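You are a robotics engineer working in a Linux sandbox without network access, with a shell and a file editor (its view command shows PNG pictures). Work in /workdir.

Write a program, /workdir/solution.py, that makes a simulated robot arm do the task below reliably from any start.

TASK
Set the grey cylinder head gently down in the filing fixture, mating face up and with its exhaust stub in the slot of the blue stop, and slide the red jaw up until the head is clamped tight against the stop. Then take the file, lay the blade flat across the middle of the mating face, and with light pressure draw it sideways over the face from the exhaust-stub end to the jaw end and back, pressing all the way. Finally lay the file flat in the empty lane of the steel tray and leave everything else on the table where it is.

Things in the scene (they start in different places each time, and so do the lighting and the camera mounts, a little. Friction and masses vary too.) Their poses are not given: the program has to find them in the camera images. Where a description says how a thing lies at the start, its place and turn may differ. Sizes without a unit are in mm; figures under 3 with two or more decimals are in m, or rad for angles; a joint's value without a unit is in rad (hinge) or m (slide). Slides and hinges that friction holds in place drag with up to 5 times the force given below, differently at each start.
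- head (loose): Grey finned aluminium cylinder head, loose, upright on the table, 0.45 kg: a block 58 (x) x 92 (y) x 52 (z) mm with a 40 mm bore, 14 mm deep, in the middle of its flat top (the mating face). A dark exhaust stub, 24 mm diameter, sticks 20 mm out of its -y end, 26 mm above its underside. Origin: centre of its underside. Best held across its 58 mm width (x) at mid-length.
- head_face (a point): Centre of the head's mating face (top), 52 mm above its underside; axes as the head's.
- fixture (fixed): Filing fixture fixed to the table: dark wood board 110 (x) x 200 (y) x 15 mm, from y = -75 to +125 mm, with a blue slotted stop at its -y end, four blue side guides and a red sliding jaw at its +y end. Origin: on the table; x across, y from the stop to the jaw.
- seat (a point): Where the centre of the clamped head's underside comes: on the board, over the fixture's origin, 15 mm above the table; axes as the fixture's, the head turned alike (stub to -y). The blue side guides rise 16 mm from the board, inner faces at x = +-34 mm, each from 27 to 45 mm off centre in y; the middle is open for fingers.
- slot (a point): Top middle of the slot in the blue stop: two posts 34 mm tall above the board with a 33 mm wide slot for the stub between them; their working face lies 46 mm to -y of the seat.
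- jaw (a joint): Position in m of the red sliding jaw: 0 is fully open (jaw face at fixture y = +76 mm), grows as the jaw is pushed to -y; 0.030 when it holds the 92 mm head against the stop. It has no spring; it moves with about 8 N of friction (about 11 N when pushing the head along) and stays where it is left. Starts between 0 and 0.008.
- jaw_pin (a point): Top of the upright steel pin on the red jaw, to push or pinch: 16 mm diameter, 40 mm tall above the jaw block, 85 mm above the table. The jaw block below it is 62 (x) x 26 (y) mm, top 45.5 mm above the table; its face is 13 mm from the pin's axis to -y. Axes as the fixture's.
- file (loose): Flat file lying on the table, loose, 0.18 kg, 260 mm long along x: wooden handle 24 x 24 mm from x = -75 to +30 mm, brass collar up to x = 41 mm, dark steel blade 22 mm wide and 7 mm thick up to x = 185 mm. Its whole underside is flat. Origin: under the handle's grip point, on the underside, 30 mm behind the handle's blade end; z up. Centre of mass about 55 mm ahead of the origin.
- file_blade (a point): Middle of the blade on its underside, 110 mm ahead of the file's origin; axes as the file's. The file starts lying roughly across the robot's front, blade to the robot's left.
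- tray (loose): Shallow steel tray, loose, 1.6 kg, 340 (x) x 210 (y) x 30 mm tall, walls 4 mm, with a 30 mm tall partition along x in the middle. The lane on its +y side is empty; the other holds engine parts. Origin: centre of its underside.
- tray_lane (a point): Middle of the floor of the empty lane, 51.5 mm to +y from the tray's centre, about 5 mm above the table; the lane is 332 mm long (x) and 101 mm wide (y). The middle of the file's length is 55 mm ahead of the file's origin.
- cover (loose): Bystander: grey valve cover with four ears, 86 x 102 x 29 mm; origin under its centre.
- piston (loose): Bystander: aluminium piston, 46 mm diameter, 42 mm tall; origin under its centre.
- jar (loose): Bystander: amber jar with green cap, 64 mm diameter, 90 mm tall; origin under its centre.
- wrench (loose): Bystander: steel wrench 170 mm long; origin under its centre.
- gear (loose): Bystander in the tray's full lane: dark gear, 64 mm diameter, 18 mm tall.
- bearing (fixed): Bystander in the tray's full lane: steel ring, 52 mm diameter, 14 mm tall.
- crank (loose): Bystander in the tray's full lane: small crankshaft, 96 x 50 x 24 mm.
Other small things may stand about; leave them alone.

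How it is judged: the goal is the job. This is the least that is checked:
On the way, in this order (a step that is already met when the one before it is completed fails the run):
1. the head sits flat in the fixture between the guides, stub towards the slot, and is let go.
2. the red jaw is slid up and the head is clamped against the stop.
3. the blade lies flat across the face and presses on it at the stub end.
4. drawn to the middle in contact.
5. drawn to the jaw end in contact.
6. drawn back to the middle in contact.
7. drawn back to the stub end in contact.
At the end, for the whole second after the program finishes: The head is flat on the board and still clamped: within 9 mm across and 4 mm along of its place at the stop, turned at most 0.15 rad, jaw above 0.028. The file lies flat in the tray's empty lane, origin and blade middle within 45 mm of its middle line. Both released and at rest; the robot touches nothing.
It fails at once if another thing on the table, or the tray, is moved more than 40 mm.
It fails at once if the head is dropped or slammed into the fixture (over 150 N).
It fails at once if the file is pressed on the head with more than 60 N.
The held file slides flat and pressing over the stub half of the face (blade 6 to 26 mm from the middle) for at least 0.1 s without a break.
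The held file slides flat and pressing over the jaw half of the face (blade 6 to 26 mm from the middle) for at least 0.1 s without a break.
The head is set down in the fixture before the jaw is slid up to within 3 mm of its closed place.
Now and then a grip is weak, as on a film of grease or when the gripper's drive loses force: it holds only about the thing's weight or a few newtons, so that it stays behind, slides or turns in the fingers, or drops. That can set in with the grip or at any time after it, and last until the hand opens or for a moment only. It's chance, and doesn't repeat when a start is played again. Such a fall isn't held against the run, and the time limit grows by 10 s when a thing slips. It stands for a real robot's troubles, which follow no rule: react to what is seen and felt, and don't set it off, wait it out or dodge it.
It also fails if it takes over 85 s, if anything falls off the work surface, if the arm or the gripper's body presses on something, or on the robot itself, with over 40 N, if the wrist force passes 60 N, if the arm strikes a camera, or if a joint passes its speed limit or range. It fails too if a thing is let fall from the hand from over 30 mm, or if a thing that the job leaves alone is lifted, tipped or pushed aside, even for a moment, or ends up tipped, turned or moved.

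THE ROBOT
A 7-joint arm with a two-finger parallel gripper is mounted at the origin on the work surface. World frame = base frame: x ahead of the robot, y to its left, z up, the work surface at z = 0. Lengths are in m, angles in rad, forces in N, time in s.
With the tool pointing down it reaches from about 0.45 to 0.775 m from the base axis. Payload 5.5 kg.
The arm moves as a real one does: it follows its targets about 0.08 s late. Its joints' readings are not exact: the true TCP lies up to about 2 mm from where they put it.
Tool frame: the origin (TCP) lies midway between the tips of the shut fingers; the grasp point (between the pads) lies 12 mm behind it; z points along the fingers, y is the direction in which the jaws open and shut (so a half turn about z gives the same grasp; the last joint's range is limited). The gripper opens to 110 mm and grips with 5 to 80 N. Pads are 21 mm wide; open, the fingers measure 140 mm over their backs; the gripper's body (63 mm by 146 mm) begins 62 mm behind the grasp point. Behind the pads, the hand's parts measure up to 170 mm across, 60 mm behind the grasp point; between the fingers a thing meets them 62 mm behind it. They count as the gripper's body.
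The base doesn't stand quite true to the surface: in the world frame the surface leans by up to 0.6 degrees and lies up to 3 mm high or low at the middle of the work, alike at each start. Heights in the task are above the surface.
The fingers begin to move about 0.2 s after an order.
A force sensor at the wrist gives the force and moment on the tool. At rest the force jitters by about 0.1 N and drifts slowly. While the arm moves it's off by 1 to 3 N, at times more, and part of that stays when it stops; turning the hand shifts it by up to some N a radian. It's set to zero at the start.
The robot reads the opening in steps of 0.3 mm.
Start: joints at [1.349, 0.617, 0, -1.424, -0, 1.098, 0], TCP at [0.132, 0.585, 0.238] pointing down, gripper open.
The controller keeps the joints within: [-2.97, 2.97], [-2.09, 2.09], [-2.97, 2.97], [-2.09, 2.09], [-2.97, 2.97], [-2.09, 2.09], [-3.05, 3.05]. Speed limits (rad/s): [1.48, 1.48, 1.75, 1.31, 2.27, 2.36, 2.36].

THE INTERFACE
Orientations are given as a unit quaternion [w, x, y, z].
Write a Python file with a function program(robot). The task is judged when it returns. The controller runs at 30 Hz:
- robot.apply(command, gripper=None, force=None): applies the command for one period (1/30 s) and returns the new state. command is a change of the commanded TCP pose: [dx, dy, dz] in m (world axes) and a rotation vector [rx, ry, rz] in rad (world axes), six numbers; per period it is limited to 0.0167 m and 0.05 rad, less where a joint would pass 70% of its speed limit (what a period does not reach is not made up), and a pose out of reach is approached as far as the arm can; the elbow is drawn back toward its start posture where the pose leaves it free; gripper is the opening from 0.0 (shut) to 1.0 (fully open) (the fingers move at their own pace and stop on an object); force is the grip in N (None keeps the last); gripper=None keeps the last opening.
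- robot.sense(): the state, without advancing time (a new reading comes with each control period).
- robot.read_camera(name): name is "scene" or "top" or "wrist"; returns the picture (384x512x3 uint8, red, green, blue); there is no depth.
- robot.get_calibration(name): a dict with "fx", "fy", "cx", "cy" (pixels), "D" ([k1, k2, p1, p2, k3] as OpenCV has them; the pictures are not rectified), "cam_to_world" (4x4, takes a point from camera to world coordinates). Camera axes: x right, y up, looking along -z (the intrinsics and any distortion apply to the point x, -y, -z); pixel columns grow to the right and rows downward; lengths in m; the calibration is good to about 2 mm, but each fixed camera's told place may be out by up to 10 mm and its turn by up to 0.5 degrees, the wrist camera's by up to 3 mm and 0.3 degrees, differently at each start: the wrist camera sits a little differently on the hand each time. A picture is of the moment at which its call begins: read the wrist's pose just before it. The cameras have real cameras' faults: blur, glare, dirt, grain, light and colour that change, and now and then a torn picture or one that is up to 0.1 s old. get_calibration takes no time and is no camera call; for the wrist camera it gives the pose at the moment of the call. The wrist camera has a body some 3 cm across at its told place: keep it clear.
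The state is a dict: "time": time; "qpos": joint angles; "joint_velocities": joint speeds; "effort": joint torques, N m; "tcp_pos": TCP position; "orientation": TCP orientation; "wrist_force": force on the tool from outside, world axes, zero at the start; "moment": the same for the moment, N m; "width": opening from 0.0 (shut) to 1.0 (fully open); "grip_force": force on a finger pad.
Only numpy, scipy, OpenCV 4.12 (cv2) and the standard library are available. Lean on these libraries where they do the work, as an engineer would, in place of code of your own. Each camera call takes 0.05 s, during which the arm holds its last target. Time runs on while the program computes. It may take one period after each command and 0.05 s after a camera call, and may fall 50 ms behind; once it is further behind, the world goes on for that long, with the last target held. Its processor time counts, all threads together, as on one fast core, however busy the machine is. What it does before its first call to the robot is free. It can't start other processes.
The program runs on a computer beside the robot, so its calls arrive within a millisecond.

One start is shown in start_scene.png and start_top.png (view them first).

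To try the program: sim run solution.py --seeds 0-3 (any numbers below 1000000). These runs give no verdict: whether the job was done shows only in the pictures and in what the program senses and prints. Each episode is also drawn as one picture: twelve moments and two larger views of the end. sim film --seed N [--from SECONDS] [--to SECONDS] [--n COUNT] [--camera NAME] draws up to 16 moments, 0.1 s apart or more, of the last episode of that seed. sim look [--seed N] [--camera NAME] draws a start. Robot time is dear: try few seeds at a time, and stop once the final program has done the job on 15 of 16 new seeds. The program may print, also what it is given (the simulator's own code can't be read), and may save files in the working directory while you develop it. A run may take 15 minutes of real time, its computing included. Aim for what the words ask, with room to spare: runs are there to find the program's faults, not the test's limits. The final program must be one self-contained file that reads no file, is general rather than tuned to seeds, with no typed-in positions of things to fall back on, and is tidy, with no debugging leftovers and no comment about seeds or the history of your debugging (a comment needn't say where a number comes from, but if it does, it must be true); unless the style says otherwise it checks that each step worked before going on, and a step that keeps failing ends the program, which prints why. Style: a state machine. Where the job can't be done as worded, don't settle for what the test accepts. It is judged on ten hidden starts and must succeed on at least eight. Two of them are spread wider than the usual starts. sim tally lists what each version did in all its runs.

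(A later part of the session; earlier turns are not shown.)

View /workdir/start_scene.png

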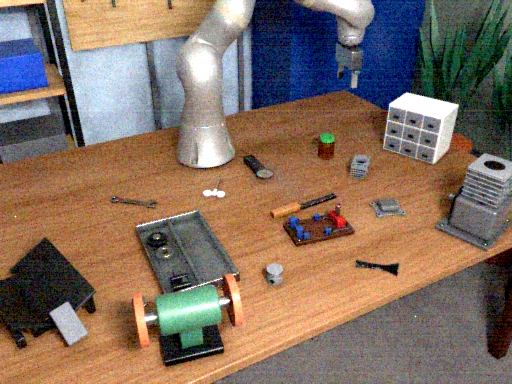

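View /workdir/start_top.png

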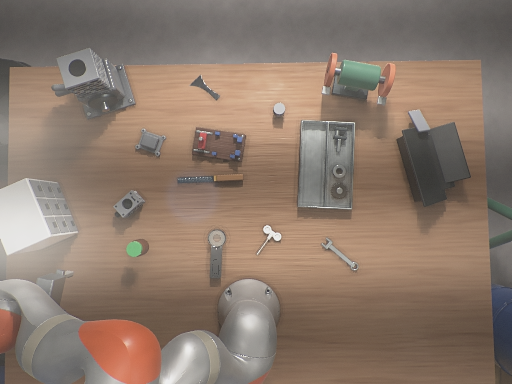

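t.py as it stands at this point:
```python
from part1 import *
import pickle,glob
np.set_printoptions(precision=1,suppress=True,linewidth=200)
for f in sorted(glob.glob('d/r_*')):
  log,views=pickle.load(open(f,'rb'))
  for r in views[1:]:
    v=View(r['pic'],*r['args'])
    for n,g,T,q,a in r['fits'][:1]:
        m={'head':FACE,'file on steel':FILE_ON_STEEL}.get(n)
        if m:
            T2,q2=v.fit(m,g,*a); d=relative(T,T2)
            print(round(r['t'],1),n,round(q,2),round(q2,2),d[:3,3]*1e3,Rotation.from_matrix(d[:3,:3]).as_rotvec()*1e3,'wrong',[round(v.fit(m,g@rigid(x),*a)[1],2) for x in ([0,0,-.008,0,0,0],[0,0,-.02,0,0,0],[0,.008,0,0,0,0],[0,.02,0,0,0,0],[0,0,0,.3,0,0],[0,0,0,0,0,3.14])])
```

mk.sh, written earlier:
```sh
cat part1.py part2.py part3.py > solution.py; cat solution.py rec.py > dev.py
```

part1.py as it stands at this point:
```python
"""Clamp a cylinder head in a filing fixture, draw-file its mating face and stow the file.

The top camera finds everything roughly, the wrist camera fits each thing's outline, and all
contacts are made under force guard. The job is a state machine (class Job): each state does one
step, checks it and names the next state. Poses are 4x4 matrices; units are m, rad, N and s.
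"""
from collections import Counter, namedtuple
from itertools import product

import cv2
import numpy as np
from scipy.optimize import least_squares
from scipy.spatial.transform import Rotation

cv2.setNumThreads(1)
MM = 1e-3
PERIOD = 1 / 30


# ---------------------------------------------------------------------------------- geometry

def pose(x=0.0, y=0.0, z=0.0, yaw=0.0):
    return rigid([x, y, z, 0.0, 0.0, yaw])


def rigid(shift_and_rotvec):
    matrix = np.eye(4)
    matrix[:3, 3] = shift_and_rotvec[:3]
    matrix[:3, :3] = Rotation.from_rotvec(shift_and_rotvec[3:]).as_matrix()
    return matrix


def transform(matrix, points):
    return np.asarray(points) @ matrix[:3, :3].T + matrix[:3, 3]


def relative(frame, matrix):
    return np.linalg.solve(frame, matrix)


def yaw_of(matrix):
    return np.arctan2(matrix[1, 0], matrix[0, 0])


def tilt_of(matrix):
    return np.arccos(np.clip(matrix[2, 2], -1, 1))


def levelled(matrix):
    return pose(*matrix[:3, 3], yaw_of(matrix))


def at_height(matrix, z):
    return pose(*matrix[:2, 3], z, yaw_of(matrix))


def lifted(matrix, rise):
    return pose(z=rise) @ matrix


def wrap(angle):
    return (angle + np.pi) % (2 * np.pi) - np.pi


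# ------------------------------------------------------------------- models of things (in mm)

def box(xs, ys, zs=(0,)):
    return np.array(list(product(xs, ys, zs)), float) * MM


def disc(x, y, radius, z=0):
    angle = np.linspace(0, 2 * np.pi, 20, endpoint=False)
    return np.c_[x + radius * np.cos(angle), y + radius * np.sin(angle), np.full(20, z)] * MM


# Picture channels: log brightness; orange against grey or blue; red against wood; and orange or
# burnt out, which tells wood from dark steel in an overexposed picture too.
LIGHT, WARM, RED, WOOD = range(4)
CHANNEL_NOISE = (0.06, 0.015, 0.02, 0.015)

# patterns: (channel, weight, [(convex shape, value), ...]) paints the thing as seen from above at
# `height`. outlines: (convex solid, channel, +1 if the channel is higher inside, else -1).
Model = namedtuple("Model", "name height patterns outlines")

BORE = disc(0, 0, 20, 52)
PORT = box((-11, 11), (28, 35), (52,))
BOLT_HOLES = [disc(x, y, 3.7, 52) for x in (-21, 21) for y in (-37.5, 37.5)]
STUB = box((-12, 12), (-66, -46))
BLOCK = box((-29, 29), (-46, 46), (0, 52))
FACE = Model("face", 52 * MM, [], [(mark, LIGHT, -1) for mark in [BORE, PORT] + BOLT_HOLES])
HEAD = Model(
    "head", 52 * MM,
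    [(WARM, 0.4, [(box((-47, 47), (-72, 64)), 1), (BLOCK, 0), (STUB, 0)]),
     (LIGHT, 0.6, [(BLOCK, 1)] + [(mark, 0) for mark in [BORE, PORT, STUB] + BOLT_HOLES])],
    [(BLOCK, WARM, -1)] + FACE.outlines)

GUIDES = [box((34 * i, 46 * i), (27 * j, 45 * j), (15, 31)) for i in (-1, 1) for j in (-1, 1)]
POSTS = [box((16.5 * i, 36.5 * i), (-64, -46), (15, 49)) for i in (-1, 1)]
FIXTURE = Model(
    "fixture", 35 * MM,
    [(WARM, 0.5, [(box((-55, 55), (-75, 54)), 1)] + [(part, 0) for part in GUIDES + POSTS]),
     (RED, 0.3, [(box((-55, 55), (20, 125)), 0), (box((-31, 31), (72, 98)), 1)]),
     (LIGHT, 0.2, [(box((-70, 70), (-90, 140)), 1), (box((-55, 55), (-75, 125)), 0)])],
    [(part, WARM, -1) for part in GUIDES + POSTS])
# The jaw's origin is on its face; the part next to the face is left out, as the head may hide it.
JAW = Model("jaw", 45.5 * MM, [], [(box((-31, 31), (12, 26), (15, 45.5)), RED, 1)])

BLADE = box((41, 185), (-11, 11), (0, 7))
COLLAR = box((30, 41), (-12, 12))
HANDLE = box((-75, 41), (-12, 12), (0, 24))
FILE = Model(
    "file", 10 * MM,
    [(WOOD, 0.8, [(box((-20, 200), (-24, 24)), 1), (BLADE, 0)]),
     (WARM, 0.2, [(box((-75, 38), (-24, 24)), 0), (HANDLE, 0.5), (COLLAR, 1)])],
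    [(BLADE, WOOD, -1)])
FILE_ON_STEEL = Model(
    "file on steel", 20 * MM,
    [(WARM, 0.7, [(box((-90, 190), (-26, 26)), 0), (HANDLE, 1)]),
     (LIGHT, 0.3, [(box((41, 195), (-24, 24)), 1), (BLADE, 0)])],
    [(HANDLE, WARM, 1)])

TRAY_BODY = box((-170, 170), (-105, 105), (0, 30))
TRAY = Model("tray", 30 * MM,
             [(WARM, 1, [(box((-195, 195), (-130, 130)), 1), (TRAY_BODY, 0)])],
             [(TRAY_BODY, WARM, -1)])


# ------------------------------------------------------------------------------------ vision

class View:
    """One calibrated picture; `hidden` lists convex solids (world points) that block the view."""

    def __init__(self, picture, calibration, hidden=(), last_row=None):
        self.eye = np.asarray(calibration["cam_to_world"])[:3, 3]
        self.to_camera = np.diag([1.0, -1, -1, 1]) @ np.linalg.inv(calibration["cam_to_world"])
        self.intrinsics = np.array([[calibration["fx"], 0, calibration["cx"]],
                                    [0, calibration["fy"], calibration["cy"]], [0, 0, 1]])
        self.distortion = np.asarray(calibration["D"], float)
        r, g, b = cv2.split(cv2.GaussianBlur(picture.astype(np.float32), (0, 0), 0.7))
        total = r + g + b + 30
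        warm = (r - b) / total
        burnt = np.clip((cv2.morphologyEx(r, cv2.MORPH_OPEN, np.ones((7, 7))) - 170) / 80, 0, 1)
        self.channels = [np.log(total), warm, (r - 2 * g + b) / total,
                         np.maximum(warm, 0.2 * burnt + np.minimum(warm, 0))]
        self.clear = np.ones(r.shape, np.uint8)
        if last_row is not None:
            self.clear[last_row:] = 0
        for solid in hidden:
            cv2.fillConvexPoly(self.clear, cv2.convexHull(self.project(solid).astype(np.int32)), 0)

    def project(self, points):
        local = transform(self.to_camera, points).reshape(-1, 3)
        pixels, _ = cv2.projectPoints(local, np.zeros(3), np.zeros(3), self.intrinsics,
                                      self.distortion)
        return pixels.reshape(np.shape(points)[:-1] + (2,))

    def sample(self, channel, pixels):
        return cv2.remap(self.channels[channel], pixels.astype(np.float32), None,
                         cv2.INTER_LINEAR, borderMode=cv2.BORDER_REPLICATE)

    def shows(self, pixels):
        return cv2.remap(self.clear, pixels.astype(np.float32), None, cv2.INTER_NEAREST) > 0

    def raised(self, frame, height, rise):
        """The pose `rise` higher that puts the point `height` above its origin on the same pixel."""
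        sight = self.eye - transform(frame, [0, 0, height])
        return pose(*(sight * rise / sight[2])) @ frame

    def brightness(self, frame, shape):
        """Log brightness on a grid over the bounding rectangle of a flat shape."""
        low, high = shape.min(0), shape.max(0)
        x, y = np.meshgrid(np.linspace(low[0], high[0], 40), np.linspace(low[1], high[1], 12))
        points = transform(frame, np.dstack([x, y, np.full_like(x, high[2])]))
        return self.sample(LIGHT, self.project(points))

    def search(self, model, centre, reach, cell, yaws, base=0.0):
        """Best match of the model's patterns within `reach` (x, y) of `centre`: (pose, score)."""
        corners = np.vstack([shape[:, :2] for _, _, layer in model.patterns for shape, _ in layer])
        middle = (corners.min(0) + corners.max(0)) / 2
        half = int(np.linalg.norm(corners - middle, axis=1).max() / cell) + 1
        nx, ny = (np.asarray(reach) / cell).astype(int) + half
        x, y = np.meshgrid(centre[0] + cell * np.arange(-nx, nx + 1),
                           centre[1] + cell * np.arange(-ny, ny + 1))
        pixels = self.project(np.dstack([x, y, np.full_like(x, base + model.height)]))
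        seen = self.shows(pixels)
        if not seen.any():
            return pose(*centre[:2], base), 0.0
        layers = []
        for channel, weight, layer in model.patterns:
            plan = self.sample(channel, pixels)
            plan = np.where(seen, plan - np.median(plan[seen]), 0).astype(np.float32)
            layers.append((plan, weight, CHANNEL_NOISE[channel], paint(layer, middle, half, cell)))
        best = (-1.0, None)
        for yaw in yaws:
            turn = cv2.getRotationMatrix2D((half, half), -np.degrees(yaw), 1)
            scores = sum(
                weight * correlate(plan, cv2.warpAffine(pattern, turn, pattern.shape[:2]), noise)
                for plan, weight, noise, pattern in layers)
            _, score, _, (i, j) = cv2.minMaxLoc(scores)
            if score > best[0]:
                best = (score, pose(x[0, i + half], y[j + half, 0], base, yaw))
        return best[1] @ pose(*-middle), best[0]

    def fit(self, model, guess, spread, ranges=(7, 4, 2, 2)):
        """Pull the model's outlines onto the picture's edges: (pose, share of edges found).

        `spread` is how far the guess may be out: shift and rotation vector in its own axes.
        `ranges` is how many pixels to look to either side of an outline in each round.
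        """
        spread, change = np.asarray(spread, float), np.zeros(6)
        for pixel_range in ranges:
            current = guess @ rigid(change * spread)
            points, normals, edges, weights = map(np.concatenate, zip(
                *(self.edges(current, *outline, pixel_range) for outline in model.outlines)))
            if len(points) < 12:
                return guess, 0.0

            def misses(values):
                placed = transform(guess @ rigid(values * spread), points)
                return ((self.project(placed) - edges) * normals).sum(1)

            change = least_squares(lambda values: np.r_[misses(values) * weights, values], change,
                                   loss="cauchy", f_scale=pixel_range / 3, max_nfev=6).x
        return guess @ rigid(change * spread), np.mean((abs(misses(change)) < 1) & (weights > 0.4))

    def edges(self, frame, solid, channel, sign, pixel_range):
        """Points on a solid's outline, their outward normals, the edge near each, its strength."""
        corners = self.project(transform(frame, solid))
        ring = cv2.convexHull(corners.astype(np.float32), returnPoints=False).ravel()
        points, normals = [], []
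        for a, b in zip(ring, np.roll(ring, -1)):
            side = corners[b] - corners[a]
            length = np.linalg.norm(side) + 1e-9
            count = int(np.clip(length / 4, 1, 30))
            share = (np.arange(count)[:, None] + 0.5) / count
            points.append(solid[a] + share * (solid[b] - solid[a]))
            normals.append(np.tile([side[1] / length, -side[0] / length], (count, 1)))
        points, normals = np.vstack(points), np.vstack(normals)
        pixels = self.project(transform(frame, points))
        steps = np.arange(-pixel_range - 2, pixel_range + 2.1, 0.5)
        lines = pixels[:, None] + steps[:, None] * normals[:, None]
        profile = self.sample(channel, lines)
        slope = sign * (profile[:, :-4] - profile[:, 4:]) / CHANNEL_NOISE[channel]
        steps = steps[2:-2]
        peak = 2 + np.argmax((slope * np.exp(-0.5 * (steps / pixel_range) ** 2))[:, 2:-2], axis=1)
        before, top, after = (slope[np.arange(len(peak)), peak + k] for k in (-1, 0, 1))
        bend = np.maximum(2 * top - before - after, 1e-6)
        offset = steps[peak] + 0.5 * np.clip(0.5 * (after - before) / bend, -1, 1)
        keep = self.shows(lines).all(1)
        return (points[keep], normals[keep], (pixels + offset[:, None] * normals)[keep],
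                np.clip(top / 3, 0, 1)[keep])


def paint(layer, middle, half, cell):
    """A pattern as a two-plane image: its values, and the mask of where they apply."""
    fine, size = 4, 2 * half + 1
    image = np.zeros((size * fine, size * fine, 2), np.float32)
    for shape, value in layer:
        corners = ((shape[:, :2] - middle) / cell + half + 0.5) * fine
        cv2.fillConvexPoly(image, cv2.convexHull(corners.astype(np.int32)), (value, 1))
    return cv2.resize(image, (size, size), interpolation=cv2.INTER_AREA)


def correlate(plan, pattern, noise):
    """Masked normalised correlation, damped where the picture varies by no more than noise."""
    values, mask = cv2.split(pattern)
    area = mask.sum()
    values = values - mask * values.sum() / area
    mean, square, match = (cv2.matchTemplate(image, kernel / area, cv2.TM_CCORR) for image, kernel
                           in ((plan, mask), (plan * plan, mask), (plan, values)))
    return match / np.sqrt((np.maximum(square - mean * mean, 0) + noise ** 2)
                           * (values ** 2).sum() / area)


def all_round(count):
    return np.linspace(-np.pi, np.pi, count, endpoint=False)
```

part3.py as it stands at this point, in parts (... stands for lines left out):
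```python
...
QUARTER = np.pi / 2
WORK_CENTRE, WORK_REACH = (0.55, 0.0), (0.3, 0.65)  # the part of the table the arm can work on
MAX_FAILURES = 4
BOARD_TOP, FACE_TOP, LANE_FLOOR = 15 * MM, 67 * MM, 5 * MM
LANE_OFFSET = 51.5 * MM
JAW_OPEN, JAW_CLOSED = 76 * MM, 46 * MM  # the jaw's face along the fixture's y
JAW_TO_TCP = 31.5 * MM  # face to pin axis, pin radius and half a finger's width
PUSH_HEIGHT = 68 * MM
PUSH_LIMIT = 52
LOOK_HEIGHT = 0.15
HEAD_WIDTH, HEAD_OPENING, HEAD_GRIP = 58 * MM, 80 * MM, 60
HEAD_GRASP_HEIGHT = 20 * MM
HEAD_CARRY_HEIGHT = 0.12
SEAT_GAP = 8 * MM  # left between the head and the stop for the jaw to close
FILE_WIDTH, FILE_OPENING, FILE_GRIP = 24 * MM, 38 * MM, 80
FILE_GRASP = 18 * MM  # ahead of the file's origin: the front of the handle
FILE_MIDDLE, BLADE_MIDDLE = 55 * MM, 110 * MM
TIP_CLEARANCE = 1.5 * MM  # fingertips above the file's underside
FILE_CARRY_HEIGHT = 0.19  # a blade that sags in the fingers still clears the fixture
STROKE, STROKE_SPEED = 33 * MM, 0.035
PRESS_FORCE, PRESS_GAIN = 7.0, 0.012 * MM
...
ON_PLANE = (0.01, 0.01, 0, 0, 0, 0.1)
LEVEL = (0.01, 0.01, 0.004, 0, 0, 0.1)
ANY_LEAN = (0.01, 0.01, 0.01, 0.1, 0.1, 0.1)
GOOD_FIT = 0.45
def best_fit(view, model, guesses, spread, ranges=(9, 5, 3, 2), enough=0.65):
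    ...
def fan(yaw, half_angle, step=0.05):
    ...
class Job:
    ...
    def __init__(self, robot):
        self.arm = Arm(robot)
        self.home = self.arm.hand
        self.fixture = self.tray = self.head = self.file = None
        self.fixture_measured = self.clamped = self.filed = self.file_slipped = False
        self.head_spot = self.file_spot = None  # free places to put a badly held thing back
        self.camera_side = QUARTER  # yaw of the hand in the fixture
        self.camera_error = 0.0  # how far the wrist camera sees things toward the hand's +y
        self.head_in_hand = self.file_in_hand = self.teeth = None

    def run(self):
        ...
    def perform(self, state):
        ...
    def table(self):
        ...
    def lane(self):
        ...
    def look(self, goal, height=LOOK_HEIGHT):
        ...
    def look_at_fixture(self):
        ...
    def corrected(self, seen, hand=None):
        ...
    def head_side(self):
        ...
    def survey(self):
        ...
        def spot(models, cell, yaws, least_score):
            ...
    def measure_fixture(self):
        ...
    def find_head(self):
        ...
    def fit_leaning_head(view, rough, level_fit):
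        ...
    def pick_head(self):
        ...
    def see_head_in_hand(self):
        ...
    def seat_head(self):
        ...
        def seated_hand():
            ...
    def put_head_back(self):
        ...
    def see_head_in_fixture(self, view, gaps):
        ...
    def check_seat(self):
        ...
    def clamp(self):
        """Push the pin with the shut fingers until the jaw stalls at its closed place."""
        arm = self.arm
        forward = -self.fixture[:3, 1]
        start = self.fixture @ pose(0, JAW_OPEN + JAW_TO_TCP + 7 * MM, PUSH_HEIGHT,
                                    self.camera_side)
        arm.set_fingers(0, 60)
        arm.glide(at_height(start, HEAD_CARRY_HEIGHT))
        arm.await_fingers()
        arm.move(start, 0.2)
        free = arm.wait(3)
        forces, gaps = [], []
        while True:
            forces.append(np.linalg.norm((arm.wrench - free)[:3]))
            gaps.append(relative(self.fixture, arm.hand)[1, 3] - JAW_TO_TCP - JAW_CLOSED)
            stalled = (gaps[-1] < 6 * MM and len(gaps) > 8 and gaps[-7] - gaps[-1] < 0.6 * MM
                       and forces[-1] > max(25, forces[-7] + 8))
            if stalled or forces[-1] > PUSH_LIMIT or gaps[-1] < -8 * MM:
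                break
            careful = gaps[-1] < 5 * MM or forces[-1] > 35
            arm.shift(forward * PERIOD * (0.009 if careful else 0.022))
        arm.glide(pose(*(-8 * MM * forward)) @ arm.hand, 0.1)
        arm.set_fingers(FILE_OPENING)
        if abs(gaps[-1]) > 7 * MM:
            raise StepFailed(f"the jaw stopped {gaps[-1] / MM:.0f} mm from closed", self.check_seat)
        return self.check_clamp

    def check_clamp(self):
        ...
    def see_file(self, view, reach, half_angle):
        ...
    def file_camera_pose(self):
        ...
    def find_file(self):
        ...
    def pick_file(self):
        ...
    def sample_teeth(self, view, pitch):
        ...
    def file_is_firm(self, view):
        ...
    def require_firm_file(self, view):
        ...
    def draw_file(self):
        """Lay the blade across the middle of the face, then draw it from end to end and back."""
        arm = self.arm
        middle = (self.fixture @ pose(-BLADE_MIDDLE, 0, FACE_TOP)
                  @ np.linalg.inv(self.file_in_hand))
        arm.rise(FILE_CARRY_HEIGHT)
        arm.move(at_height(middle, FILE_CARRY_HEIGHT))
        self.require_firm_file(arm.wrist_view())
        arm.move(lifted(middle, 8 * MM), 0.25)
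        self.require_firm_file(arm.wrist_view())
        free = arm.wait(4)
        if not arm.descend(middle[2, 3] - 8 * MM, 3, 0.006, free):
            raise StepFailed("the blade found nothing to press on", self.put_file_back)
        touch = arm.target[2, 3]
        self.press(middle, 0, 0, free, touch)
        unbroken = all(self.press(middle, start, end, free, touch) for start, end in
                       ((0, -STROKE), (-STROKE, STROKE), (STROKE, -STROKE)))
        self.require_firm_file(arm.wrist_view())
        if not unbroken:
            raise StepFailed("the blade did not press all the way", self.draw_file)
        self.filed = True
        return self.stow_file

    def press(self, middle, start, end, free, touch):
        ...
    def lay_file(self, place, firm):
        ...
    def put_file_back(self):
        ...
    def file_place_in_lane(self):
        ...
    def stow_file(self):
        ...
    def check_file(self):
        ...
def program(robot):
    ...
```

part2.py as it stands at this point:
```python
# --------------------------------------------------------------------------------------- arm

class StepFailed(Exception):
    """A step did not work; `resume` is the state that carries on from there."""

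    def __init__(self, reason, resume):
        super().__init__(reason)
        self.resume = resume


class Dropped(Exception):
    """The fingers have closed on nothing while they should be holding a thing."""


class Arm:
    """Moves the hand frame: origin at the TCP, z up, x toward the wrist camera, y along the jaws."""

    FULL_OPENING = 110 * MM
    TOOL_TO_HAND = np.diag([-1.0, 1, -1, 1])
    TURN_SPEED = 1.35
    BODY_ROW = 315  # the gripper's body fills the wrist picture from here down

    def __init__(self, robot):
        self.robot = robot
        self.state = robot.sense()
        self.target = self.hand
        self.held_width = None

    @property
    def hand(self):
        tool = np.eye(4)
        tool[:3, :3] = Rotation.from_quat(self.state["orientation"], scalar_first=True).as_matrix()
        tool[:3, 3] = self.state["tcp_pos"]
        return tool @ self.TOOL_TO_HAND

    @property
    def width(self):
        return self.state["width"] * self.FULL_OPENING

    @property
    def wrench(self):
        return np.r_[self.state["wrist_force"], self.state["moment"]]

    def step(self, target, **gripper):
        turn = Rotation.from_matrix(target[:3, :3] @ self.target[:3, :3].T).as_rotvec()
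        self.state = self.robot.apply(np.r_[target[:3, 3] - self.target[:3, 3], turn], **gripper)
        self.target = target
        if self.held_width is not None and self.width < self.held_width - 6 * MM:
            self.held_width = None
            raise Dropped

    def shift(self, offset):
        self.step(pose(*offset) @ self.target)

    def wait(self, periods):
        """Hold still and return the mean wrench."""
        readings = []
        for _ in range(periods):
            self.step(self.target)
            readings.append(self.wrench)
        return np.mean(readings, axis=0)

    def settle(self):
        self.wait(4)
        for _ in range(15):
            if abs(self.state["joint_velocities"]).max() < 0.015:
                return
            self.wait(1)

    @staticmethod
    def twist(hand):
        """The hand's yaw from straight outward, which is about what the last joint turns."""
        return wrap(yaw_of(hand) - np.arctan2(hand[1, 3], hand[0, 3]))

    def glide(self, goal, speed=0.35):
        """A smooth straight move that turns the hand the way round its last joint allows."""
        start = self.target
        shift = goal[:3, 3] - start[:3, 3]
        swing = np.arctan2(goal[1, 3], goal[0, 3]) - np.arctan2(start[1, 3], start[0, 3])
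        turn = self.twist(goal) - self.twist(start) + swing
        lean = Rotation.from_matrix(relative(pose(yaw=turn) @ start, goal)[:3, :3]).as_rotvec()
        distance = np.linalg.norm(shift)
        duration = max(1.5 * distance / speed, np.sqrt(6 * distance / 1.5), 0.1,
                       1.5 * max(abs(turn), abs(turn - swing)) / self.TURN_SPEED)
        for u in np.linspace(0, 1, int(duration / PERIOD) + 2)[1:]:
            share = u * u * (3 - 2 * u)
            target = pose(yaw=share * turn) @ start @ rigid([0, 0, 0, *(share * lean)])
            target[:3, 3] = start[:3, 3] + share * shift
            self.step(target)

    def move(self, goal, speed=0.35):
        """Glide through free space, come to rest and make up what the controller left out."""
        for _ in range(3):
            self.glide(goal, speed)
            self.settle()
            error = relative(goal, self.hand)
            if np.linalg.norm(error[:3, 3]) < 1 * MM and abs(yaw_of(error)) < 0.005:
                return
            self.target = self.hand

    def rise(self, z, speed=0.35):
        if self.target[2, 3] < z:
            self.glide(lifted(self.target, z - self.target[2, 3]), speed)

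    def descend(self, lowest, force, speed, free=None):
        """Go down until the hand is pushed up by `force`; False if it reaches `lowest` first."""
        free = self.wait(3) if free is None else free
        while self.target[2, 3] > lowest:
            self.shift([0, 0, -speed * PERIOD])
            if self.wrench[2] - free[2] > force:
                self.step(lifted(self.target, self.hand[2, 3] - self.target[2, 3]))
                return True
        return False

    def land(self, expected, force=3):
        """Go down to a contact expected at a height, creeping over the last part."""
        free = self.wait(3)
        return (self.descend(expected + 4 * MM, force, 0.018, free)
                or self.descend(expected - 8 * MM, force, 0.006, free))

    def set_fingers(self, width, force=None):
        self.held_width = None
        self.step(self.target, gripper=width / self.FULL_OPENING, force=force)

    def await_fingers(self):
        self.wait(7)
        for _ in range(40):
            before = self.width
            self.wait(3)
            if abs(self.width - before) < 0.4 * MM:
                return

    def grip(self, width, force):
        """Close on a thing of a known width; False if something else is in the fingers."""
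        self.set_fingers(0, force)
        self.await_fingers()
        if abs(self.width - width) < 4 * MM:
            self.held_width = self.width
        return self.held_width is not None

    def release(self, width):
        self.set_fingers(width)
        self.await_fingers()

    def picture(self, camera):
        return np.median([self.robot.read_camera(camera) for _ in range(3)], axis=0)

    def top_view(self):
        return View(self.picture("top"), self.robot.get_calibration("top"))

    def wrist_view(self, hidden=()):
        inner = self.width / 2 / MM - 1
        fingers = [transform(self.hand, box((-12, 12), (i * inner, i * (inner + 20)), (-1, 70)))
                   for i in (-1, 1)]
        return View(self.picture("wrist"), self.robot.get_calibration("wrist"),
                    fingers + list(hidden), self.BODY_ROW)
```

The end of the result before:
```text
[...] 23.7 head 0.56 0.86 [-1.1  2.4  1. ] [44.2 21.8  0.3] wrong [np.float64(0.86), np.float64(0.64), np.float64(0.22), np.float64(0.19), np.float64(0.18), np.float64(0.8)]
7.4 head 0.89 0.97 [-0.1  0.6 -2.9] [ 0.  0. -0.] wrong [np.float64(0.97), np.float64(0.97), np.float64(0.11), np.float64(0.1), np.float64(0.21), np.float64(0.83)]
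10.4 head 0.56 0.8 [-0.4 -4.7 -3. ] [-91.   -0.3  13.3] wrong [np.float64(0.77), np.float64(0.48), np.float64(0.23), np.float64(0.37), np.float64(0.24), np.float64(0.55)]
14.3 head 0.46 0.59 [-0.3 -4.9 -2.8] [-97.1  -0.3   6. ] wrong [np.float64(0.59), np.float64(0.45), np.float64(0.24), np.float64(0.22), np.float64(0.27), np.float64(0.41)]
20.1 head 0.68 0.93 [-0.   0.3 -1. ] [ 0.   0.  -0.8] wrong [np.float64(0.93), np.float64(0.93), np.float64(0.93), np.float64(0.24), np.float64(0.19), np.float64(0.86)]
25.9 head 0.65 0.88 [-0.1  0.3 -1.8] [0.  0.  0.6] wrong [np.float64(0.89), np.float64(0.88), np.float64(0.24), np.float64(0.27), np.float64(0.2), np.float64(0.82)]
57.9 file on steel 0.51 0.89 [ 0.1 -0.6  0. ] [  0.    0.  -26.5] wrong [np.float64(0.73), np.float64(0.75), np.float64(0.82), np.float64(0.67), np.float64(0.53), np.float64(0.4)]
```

```bash
cd /workdir; cat > t.py <<'E'
from part1 import *
import pickle,glob
np.set_printoptions(precision=1,suppress=True,linewidth=200)
ims=[]
for f in sorted(glob.glob('d/r_*')):
  log,views=pickle.load(open(f,'rb'))
  for r in views[2:6]:
    v=View(r['pic'],*r['args'])
    for n,g,T,q,a in r['fits'][:1]:
        im=cv2.resize(r['pic'][...,::-1],None,fx=2,fy=2,interpolation=cv2.INTER_CUBIC); o=[]
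        for ol in HEAD.outlines:
            p,nn,e,w=v.edges(T,*ol,2)
            if not len(p): continue
            m=((e-v.project(transform(T,p)))*nn).sum(1); o.append(round(float(np.median(m)),2))
            for ee,ww,mm in zip(e,w,m): cv2.circle(im,tuple(((ee+.5)*2).astype(int)),2,(255,0,0) if ww<.4 else (0,255,0) if abs(mm)<1 else (0,0,255),-1)
        print(o, Rotation.from_matrix(T[:3,:3]).as_euler('xyz')*1e3); ims.append(im[120:680,320:800])
cv2.imwrite('m.png',np.vstack([np.hstack(ims[i:i+4]) for i in (0,4)]))
E
python3 t.py
```

View /workdir/m.png

```text
[0.33, -0.05, -0.37, -0.09, 0.13, -0.4, 0.02] [    0.     0. -1210.]
[-0.0, 0.59, -0.34, 0.78, 0.63] [   -2.1     0.  -1213.8]
[0.03, 0.12, -0.33, 0.01, -0.15] [  -7.1    0.5 -200.8]
[0.32, 0.02, -0.91, -0.29, -0.22, -0.33, -0.45] [   4.8   -8.6 -200.5]
[0.21, 0.06, -0.47, -0.17, -0.18, -0.31, -0.25] [   0.     0.  1776.2]
[0.05, 0.86, 0.41, 0.01] [   3.     0.1 1768.2]
[0.13, 0.95, 0.61, 0.56] [-14.2   0.4 165.4]
[0.72, 0.37, -0.11, 0.1, 0.23, 0.13, 0.03] [  0.    0.  168.6]
```

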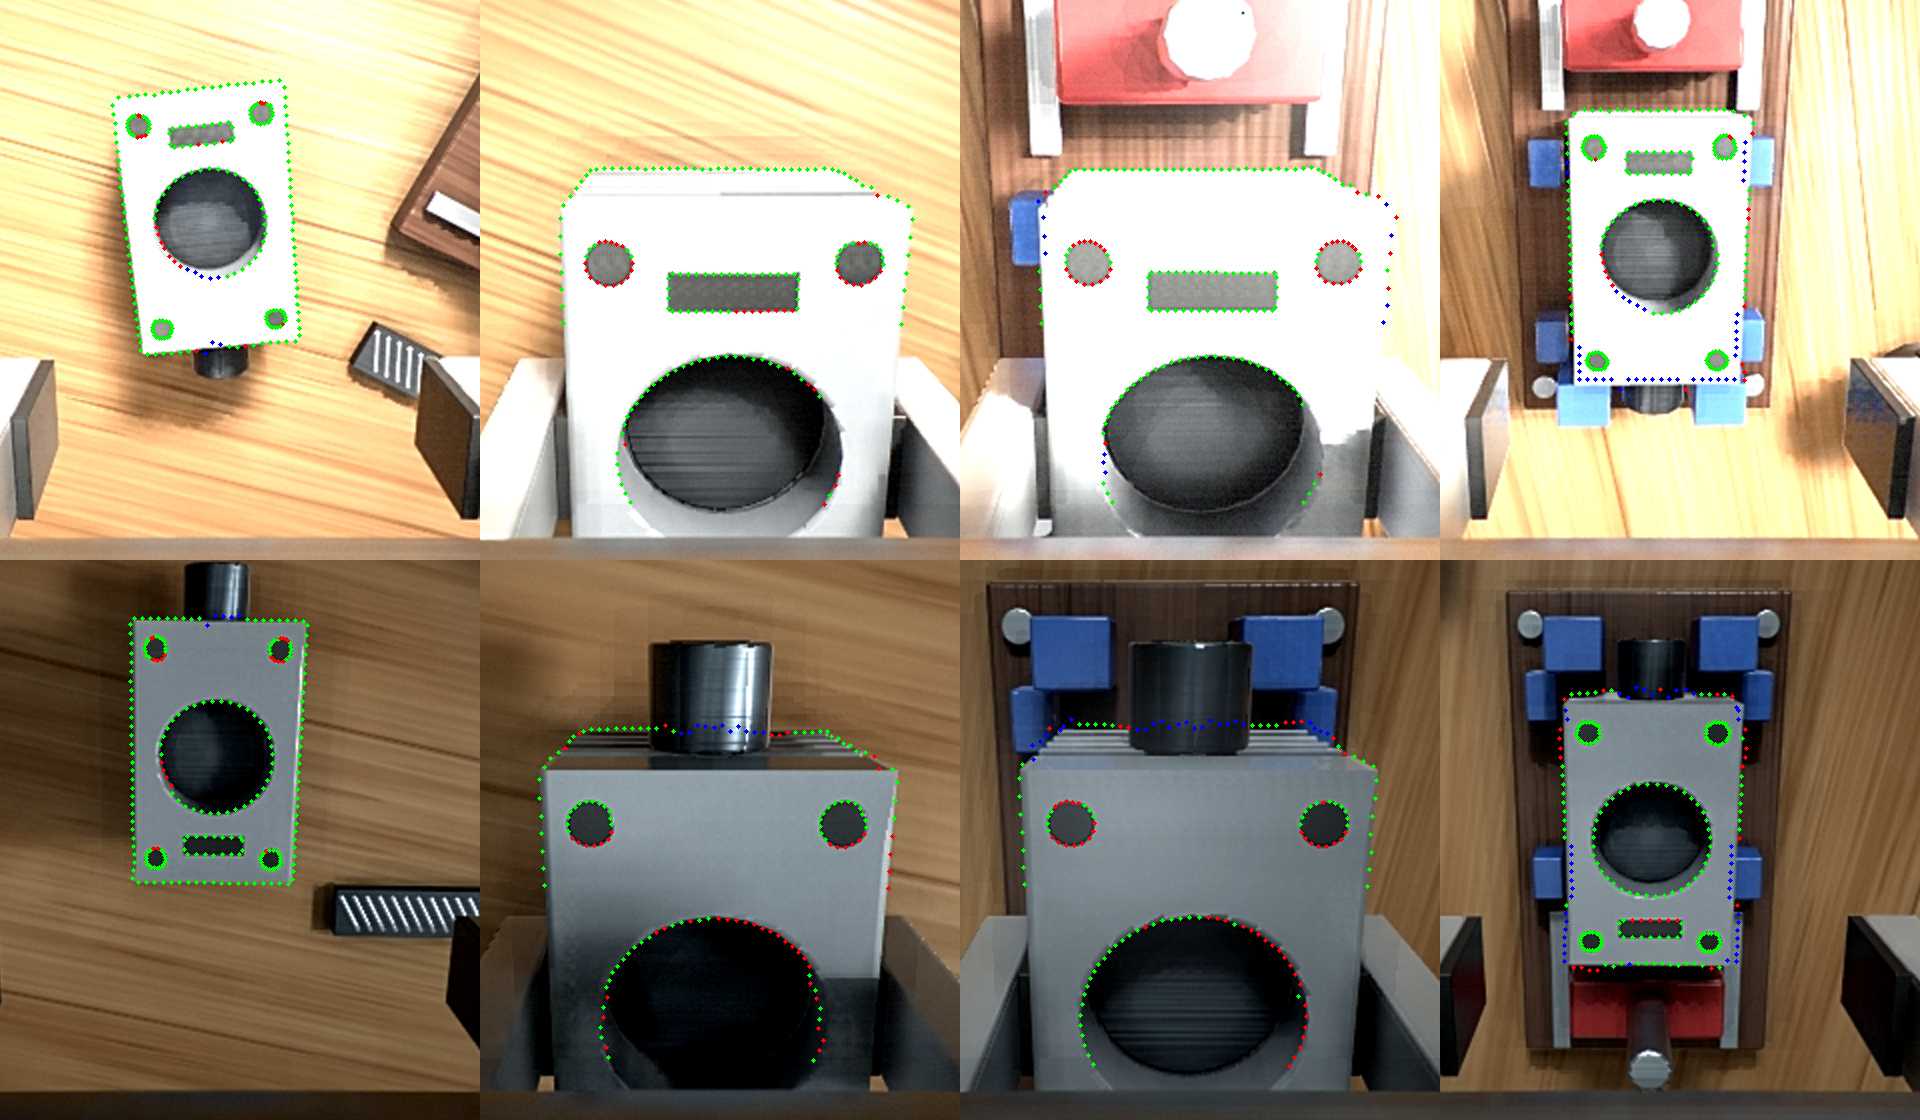

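```bash
cd /workdir; python3 - <<'E'
s=open('part1.py').read()
s=s.replace('''FACE = Model("face", 52 * MM, [], [(mark, LIGHT, -1) for mark in [BORE, PORT] + BOLT_HOLES])
''','').replace("FACE.outlines","[(mark, LIGHT, -1) for mark in [BORE, PORT] + BOLT_HOLES]")
s=s.replace("disc(x, y, 3.7, 52) for x in (-21, 21) for y in (-37.5, 37.5)","disc(x, y, 3.9, 52) for x in (-21, 21) for y in (-37, 37)").replace("(28, 35)","(27.5, 34.5)").replace("disc(0, 0, 20, 52)","disc(0, 0, 20.3, 52)")
s=s.replace('''        return guess @ rigid(change * spread), np.mean((abs(misses(change)) < 1) & (weights > 0.4))
''','''        fitted = guess @ rigid(change * spread)
        distance = np.linalg.norm(transform(fitted, points).mean(0) - self.eye)
        tolerance = max(1.0, 0.7 * MM * self.intrinsics[0, 0] / distance)
        return fitted, np.mean((abs(misses(change)) < tolerance) & (weights > 0.4))
''')
open('part1.py','w').write(s)
s=open('part3.py').read()
s=s.replace('''check_seat)
        return self.check_clamp''','''check_seat)
        self.face = self.fixture @ pose(0, gaps[-1], FACE_TOP)
        return self.check_clamp''')
s=s.replace('''        middle = (self.fixture @ pose(-BLADE_MIDDLE, 0, FACE_TOP)
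                  @ np.linalg.inv(self.file_in_hand))''','''        middle = self.face @ pose(-BLADE_MIDDLE) @ np.linalg.inv(self.file_in_hand)''')
s=s.replace('''        self.fixture_measured = self.cl''','''        self.face = None  # middle of the clamped head's face, placed by where the jaw stalled
        self.fixture_measured = self.cl''')
open('part3.py','w').write(s)
s=open('part2.py').read()
s=s.replace("force, 0.018, free","force, 0.015, free")
open('part2.py','w').write(s)
E
sed -i 's/(FACE,HEAD/(HEAD/' show.py
cat > t.py <<'E'
from part1 import *
import pickle,glob
np.set_printoptions(precision=1,suppress=True,linewidth=200)
for f in sorted(glob.glob('d/r_*')):
  log,views=pickle.load(open(f,'rb'))
  for r in views[1:]:
    v=View(r['pic'],*r['args'])
    for n,g,T,q,a in r['fits'][:1]:
        m={'head':HEAD}.get(n)
        if m:
            T2,q2=v.fit(m,g,*a); d=relative(T,T2)
            print(round(r['t'],1),n,round(q,2),round(q2,2),d[:3,3]*1e3,Rotation.from_matrix(T2[:3,:3]).as_euler('xyz')*1e3,'wrong',np.array([v.fit(m,g@rigid(x),*a)[1]*100 for x in ([0,0,-.008,0,0,0],[0,0,-.02,0,0,0],[0,.008,0,0,0,0],[0,.02,0,0,0,0],[0,0,0,.3,0,0],[0,0,0,0,0,3.14])]))
E
python3 t.py; sh mk.sh; sim run dev.py --seeds 3-6
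```

```text
7.3 head 0.88 0.89 [-0.1  0.1  0.7] [    0.     0. -1210.] wrong [88.7 87.9 26.6 23.6 29.6 84.8]
11.0 head 0.76 0.91 [ 0.1 -0.   0.2] [   -3.2     0.  -1209.8] wrong [ 90.6  76.5  24.1  23.4  48.1 100. ]
14.3 head 0.72 0.75 [ 0.1  0.  -0.1] [  -2.7    0.5 -200.3] wrong [74.6 33.5 16.4 19.8 31.8 87.9]
17.9 head 0.72 0.71 [-0.7  0.1  1.3] [   2.7    3.3 -201.7] wrong [72.7 71.1 29.3 17.2 31.4 67.9]
23.7 head 0.56 0.61 [-0.5  0.   1.4] [ -41.2  -13.1 -201.4] wrong [60.2 61.  25.4 28.6 24.8 54.8]
7.4 head 0.89 0.92 [ 0.   0.1 -0.1] [   0.     0.  1775.9] wrong [92.1 92.1 28.7 26.6 24.8 87.6]
10.4 head 0.56 0.91 [-0.4  0.4  0.8] [  15.9    0.1 1775.8] wrong [90.6 37.5 36.7 21.7 30.5 71.4]
14.3 head 0.46 0.8 [-0.2  0.1 -0.1] [-14.5   0.4 169.9] wrong [80.4 32.7 26.4 19.1 42.9 63.3]
20.1 head 0.68 0.7 [ 0.  -0.4  0.9] [  0.    0.  168.3] wrong [70.5 70.1 68.5 20.2 20.5 65.4]
25.9 head 0.65 0.74 [ 0.1 -0.4  0.8] [  0.    0.  171.2] wrong [73.6 73.6 20.1 19.3 23.6 68. ]
seed 3: ran (55.72 s, 0.83 s of it while the program computed)
  peaks (forces smoothed over 0.04 s; joint_speed as a share of its limit): {'wrist_N': 30.85, 'joint_speed': 0.65}
  printed:
    d/r_1799218152_396386.pkl
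    Job done.
    survey@0.0 measure_fixture@0.0 find_head@5.0 pick_head@8.2 seat_head@11.3 check_seat@19.8 clamp@20.9 check_clamp@25.5 find_file@26.7 pick_file@28.5 draw_file@33.3 stow_file@46.2 check_file@52.7
    fixt:0.97 tray:1.00 head:0.96 file:0.91 fixt:0.64 head:0.86 head:0.81 head:0.76 head:0.71 head:0.72 head:0.73 head:0.71 jaw:0.55 file:0.95 tray:0.95 file:0.91
seed 4: ran (52.39 s, 0.91 s of it while the program computed)
  peaks (forces smoothed over 0.04 s; joint_speed as a share of its limit): {'wrist_N': 34.92, 'joint_speed': 0.69}
  printed:
    d/r_1799218152_371336.pkl
    Job done.
    survey@0.0 measure_fixture@0.0 find_head@4.1 pick_head@6.6 seat_head@10.1 check_seat@17.8 clamp@19.0 check_clamp@23.5 find_file@24.8 pick_file@26.0 draw_file@30.0 stow_file@43.0 check_file@49.4
    fixt:0.94 tray:0.99 head:0.94 file:1.00 fixt:0.65 head:0.90 head:0.74 head:0.76 head:0.72 head:0.72 head:0.73 head:0.74 jaw:0.47 file:0.96 tray:1.00 file:0.77
seed 5: ran (59.29 s, 0.88 s of it while the program computed)
  peaks (forces smoothed over 0.04 s; joint_speed as a share of its limit): {'wrist_N': 31.28, 'joint_speed': 0.47}
  printed:
    d/r_1799218152_381784.pkl
    Job done.
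    survey@0.0 measure_fixture@0.0 find_head@4.6 pick_head@8.1 seat_head@11.6 check_seat@20.4 clamp@21.4 check_clamp@25.7 find_file@26.9 pick_file@31.6 draw_file@37.1 stow_file@50.3 check_file@56.3
    fixt:0.94 tray:1.00 head:0.93 file:0.95 fixt:0.80 head:0.91 head:0.84 head:0.74 head:0.67 head:0.63 head:0.67 head:0.67 jaw:0.44 file:0.75 tray:0.95 file:0.61
seed 6: ran (60.13 s, 0.88 s of it while the program computed)
  peaks (forces smoothed over 0.04 s; joint_speed as a share of its limit): {'wrist_N': 32.26, 'joint_speed': 0.51}
  printed:
    d/r_1799218152_406905.pkl
    Job done.
    survey@0.0 measure_fixture@0.0 find_head@4.8 pick_head@9.4 seat_head@12.9 check_seat@22.6 clamp@23.7 check_clamp@28.3 find_file@29.4 pick_file@33.1 draw_file@38.1 stow_file@50.8 check_file@57.1
    fixt:0.97 tray:1.00 head:0.92 file:0.95 fixt:0.75 head:0.95 head:0.89 head:0.84 head:0.76 head:0.77 head:0.77 head:0.76 jaw:0.41 file:0.95 tray:0.98 file:0.95
seed 3 drawn, picture: /workdir/pics/film_9_3.png
seed 4 drawn, picture: /workdir/pics/film_9_4.png
seed 5 drawn, picture: /workdir/pics/film_9_5.png
seed 6 drawn, picture: /workdir/pics/film_9_6.png
4 run
```

View /workdir/pics/film_9_5.png

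```bash
cd /workdir; python3 show.py d/r_1799218152_381784.pkl
```

View /workdir/m.png

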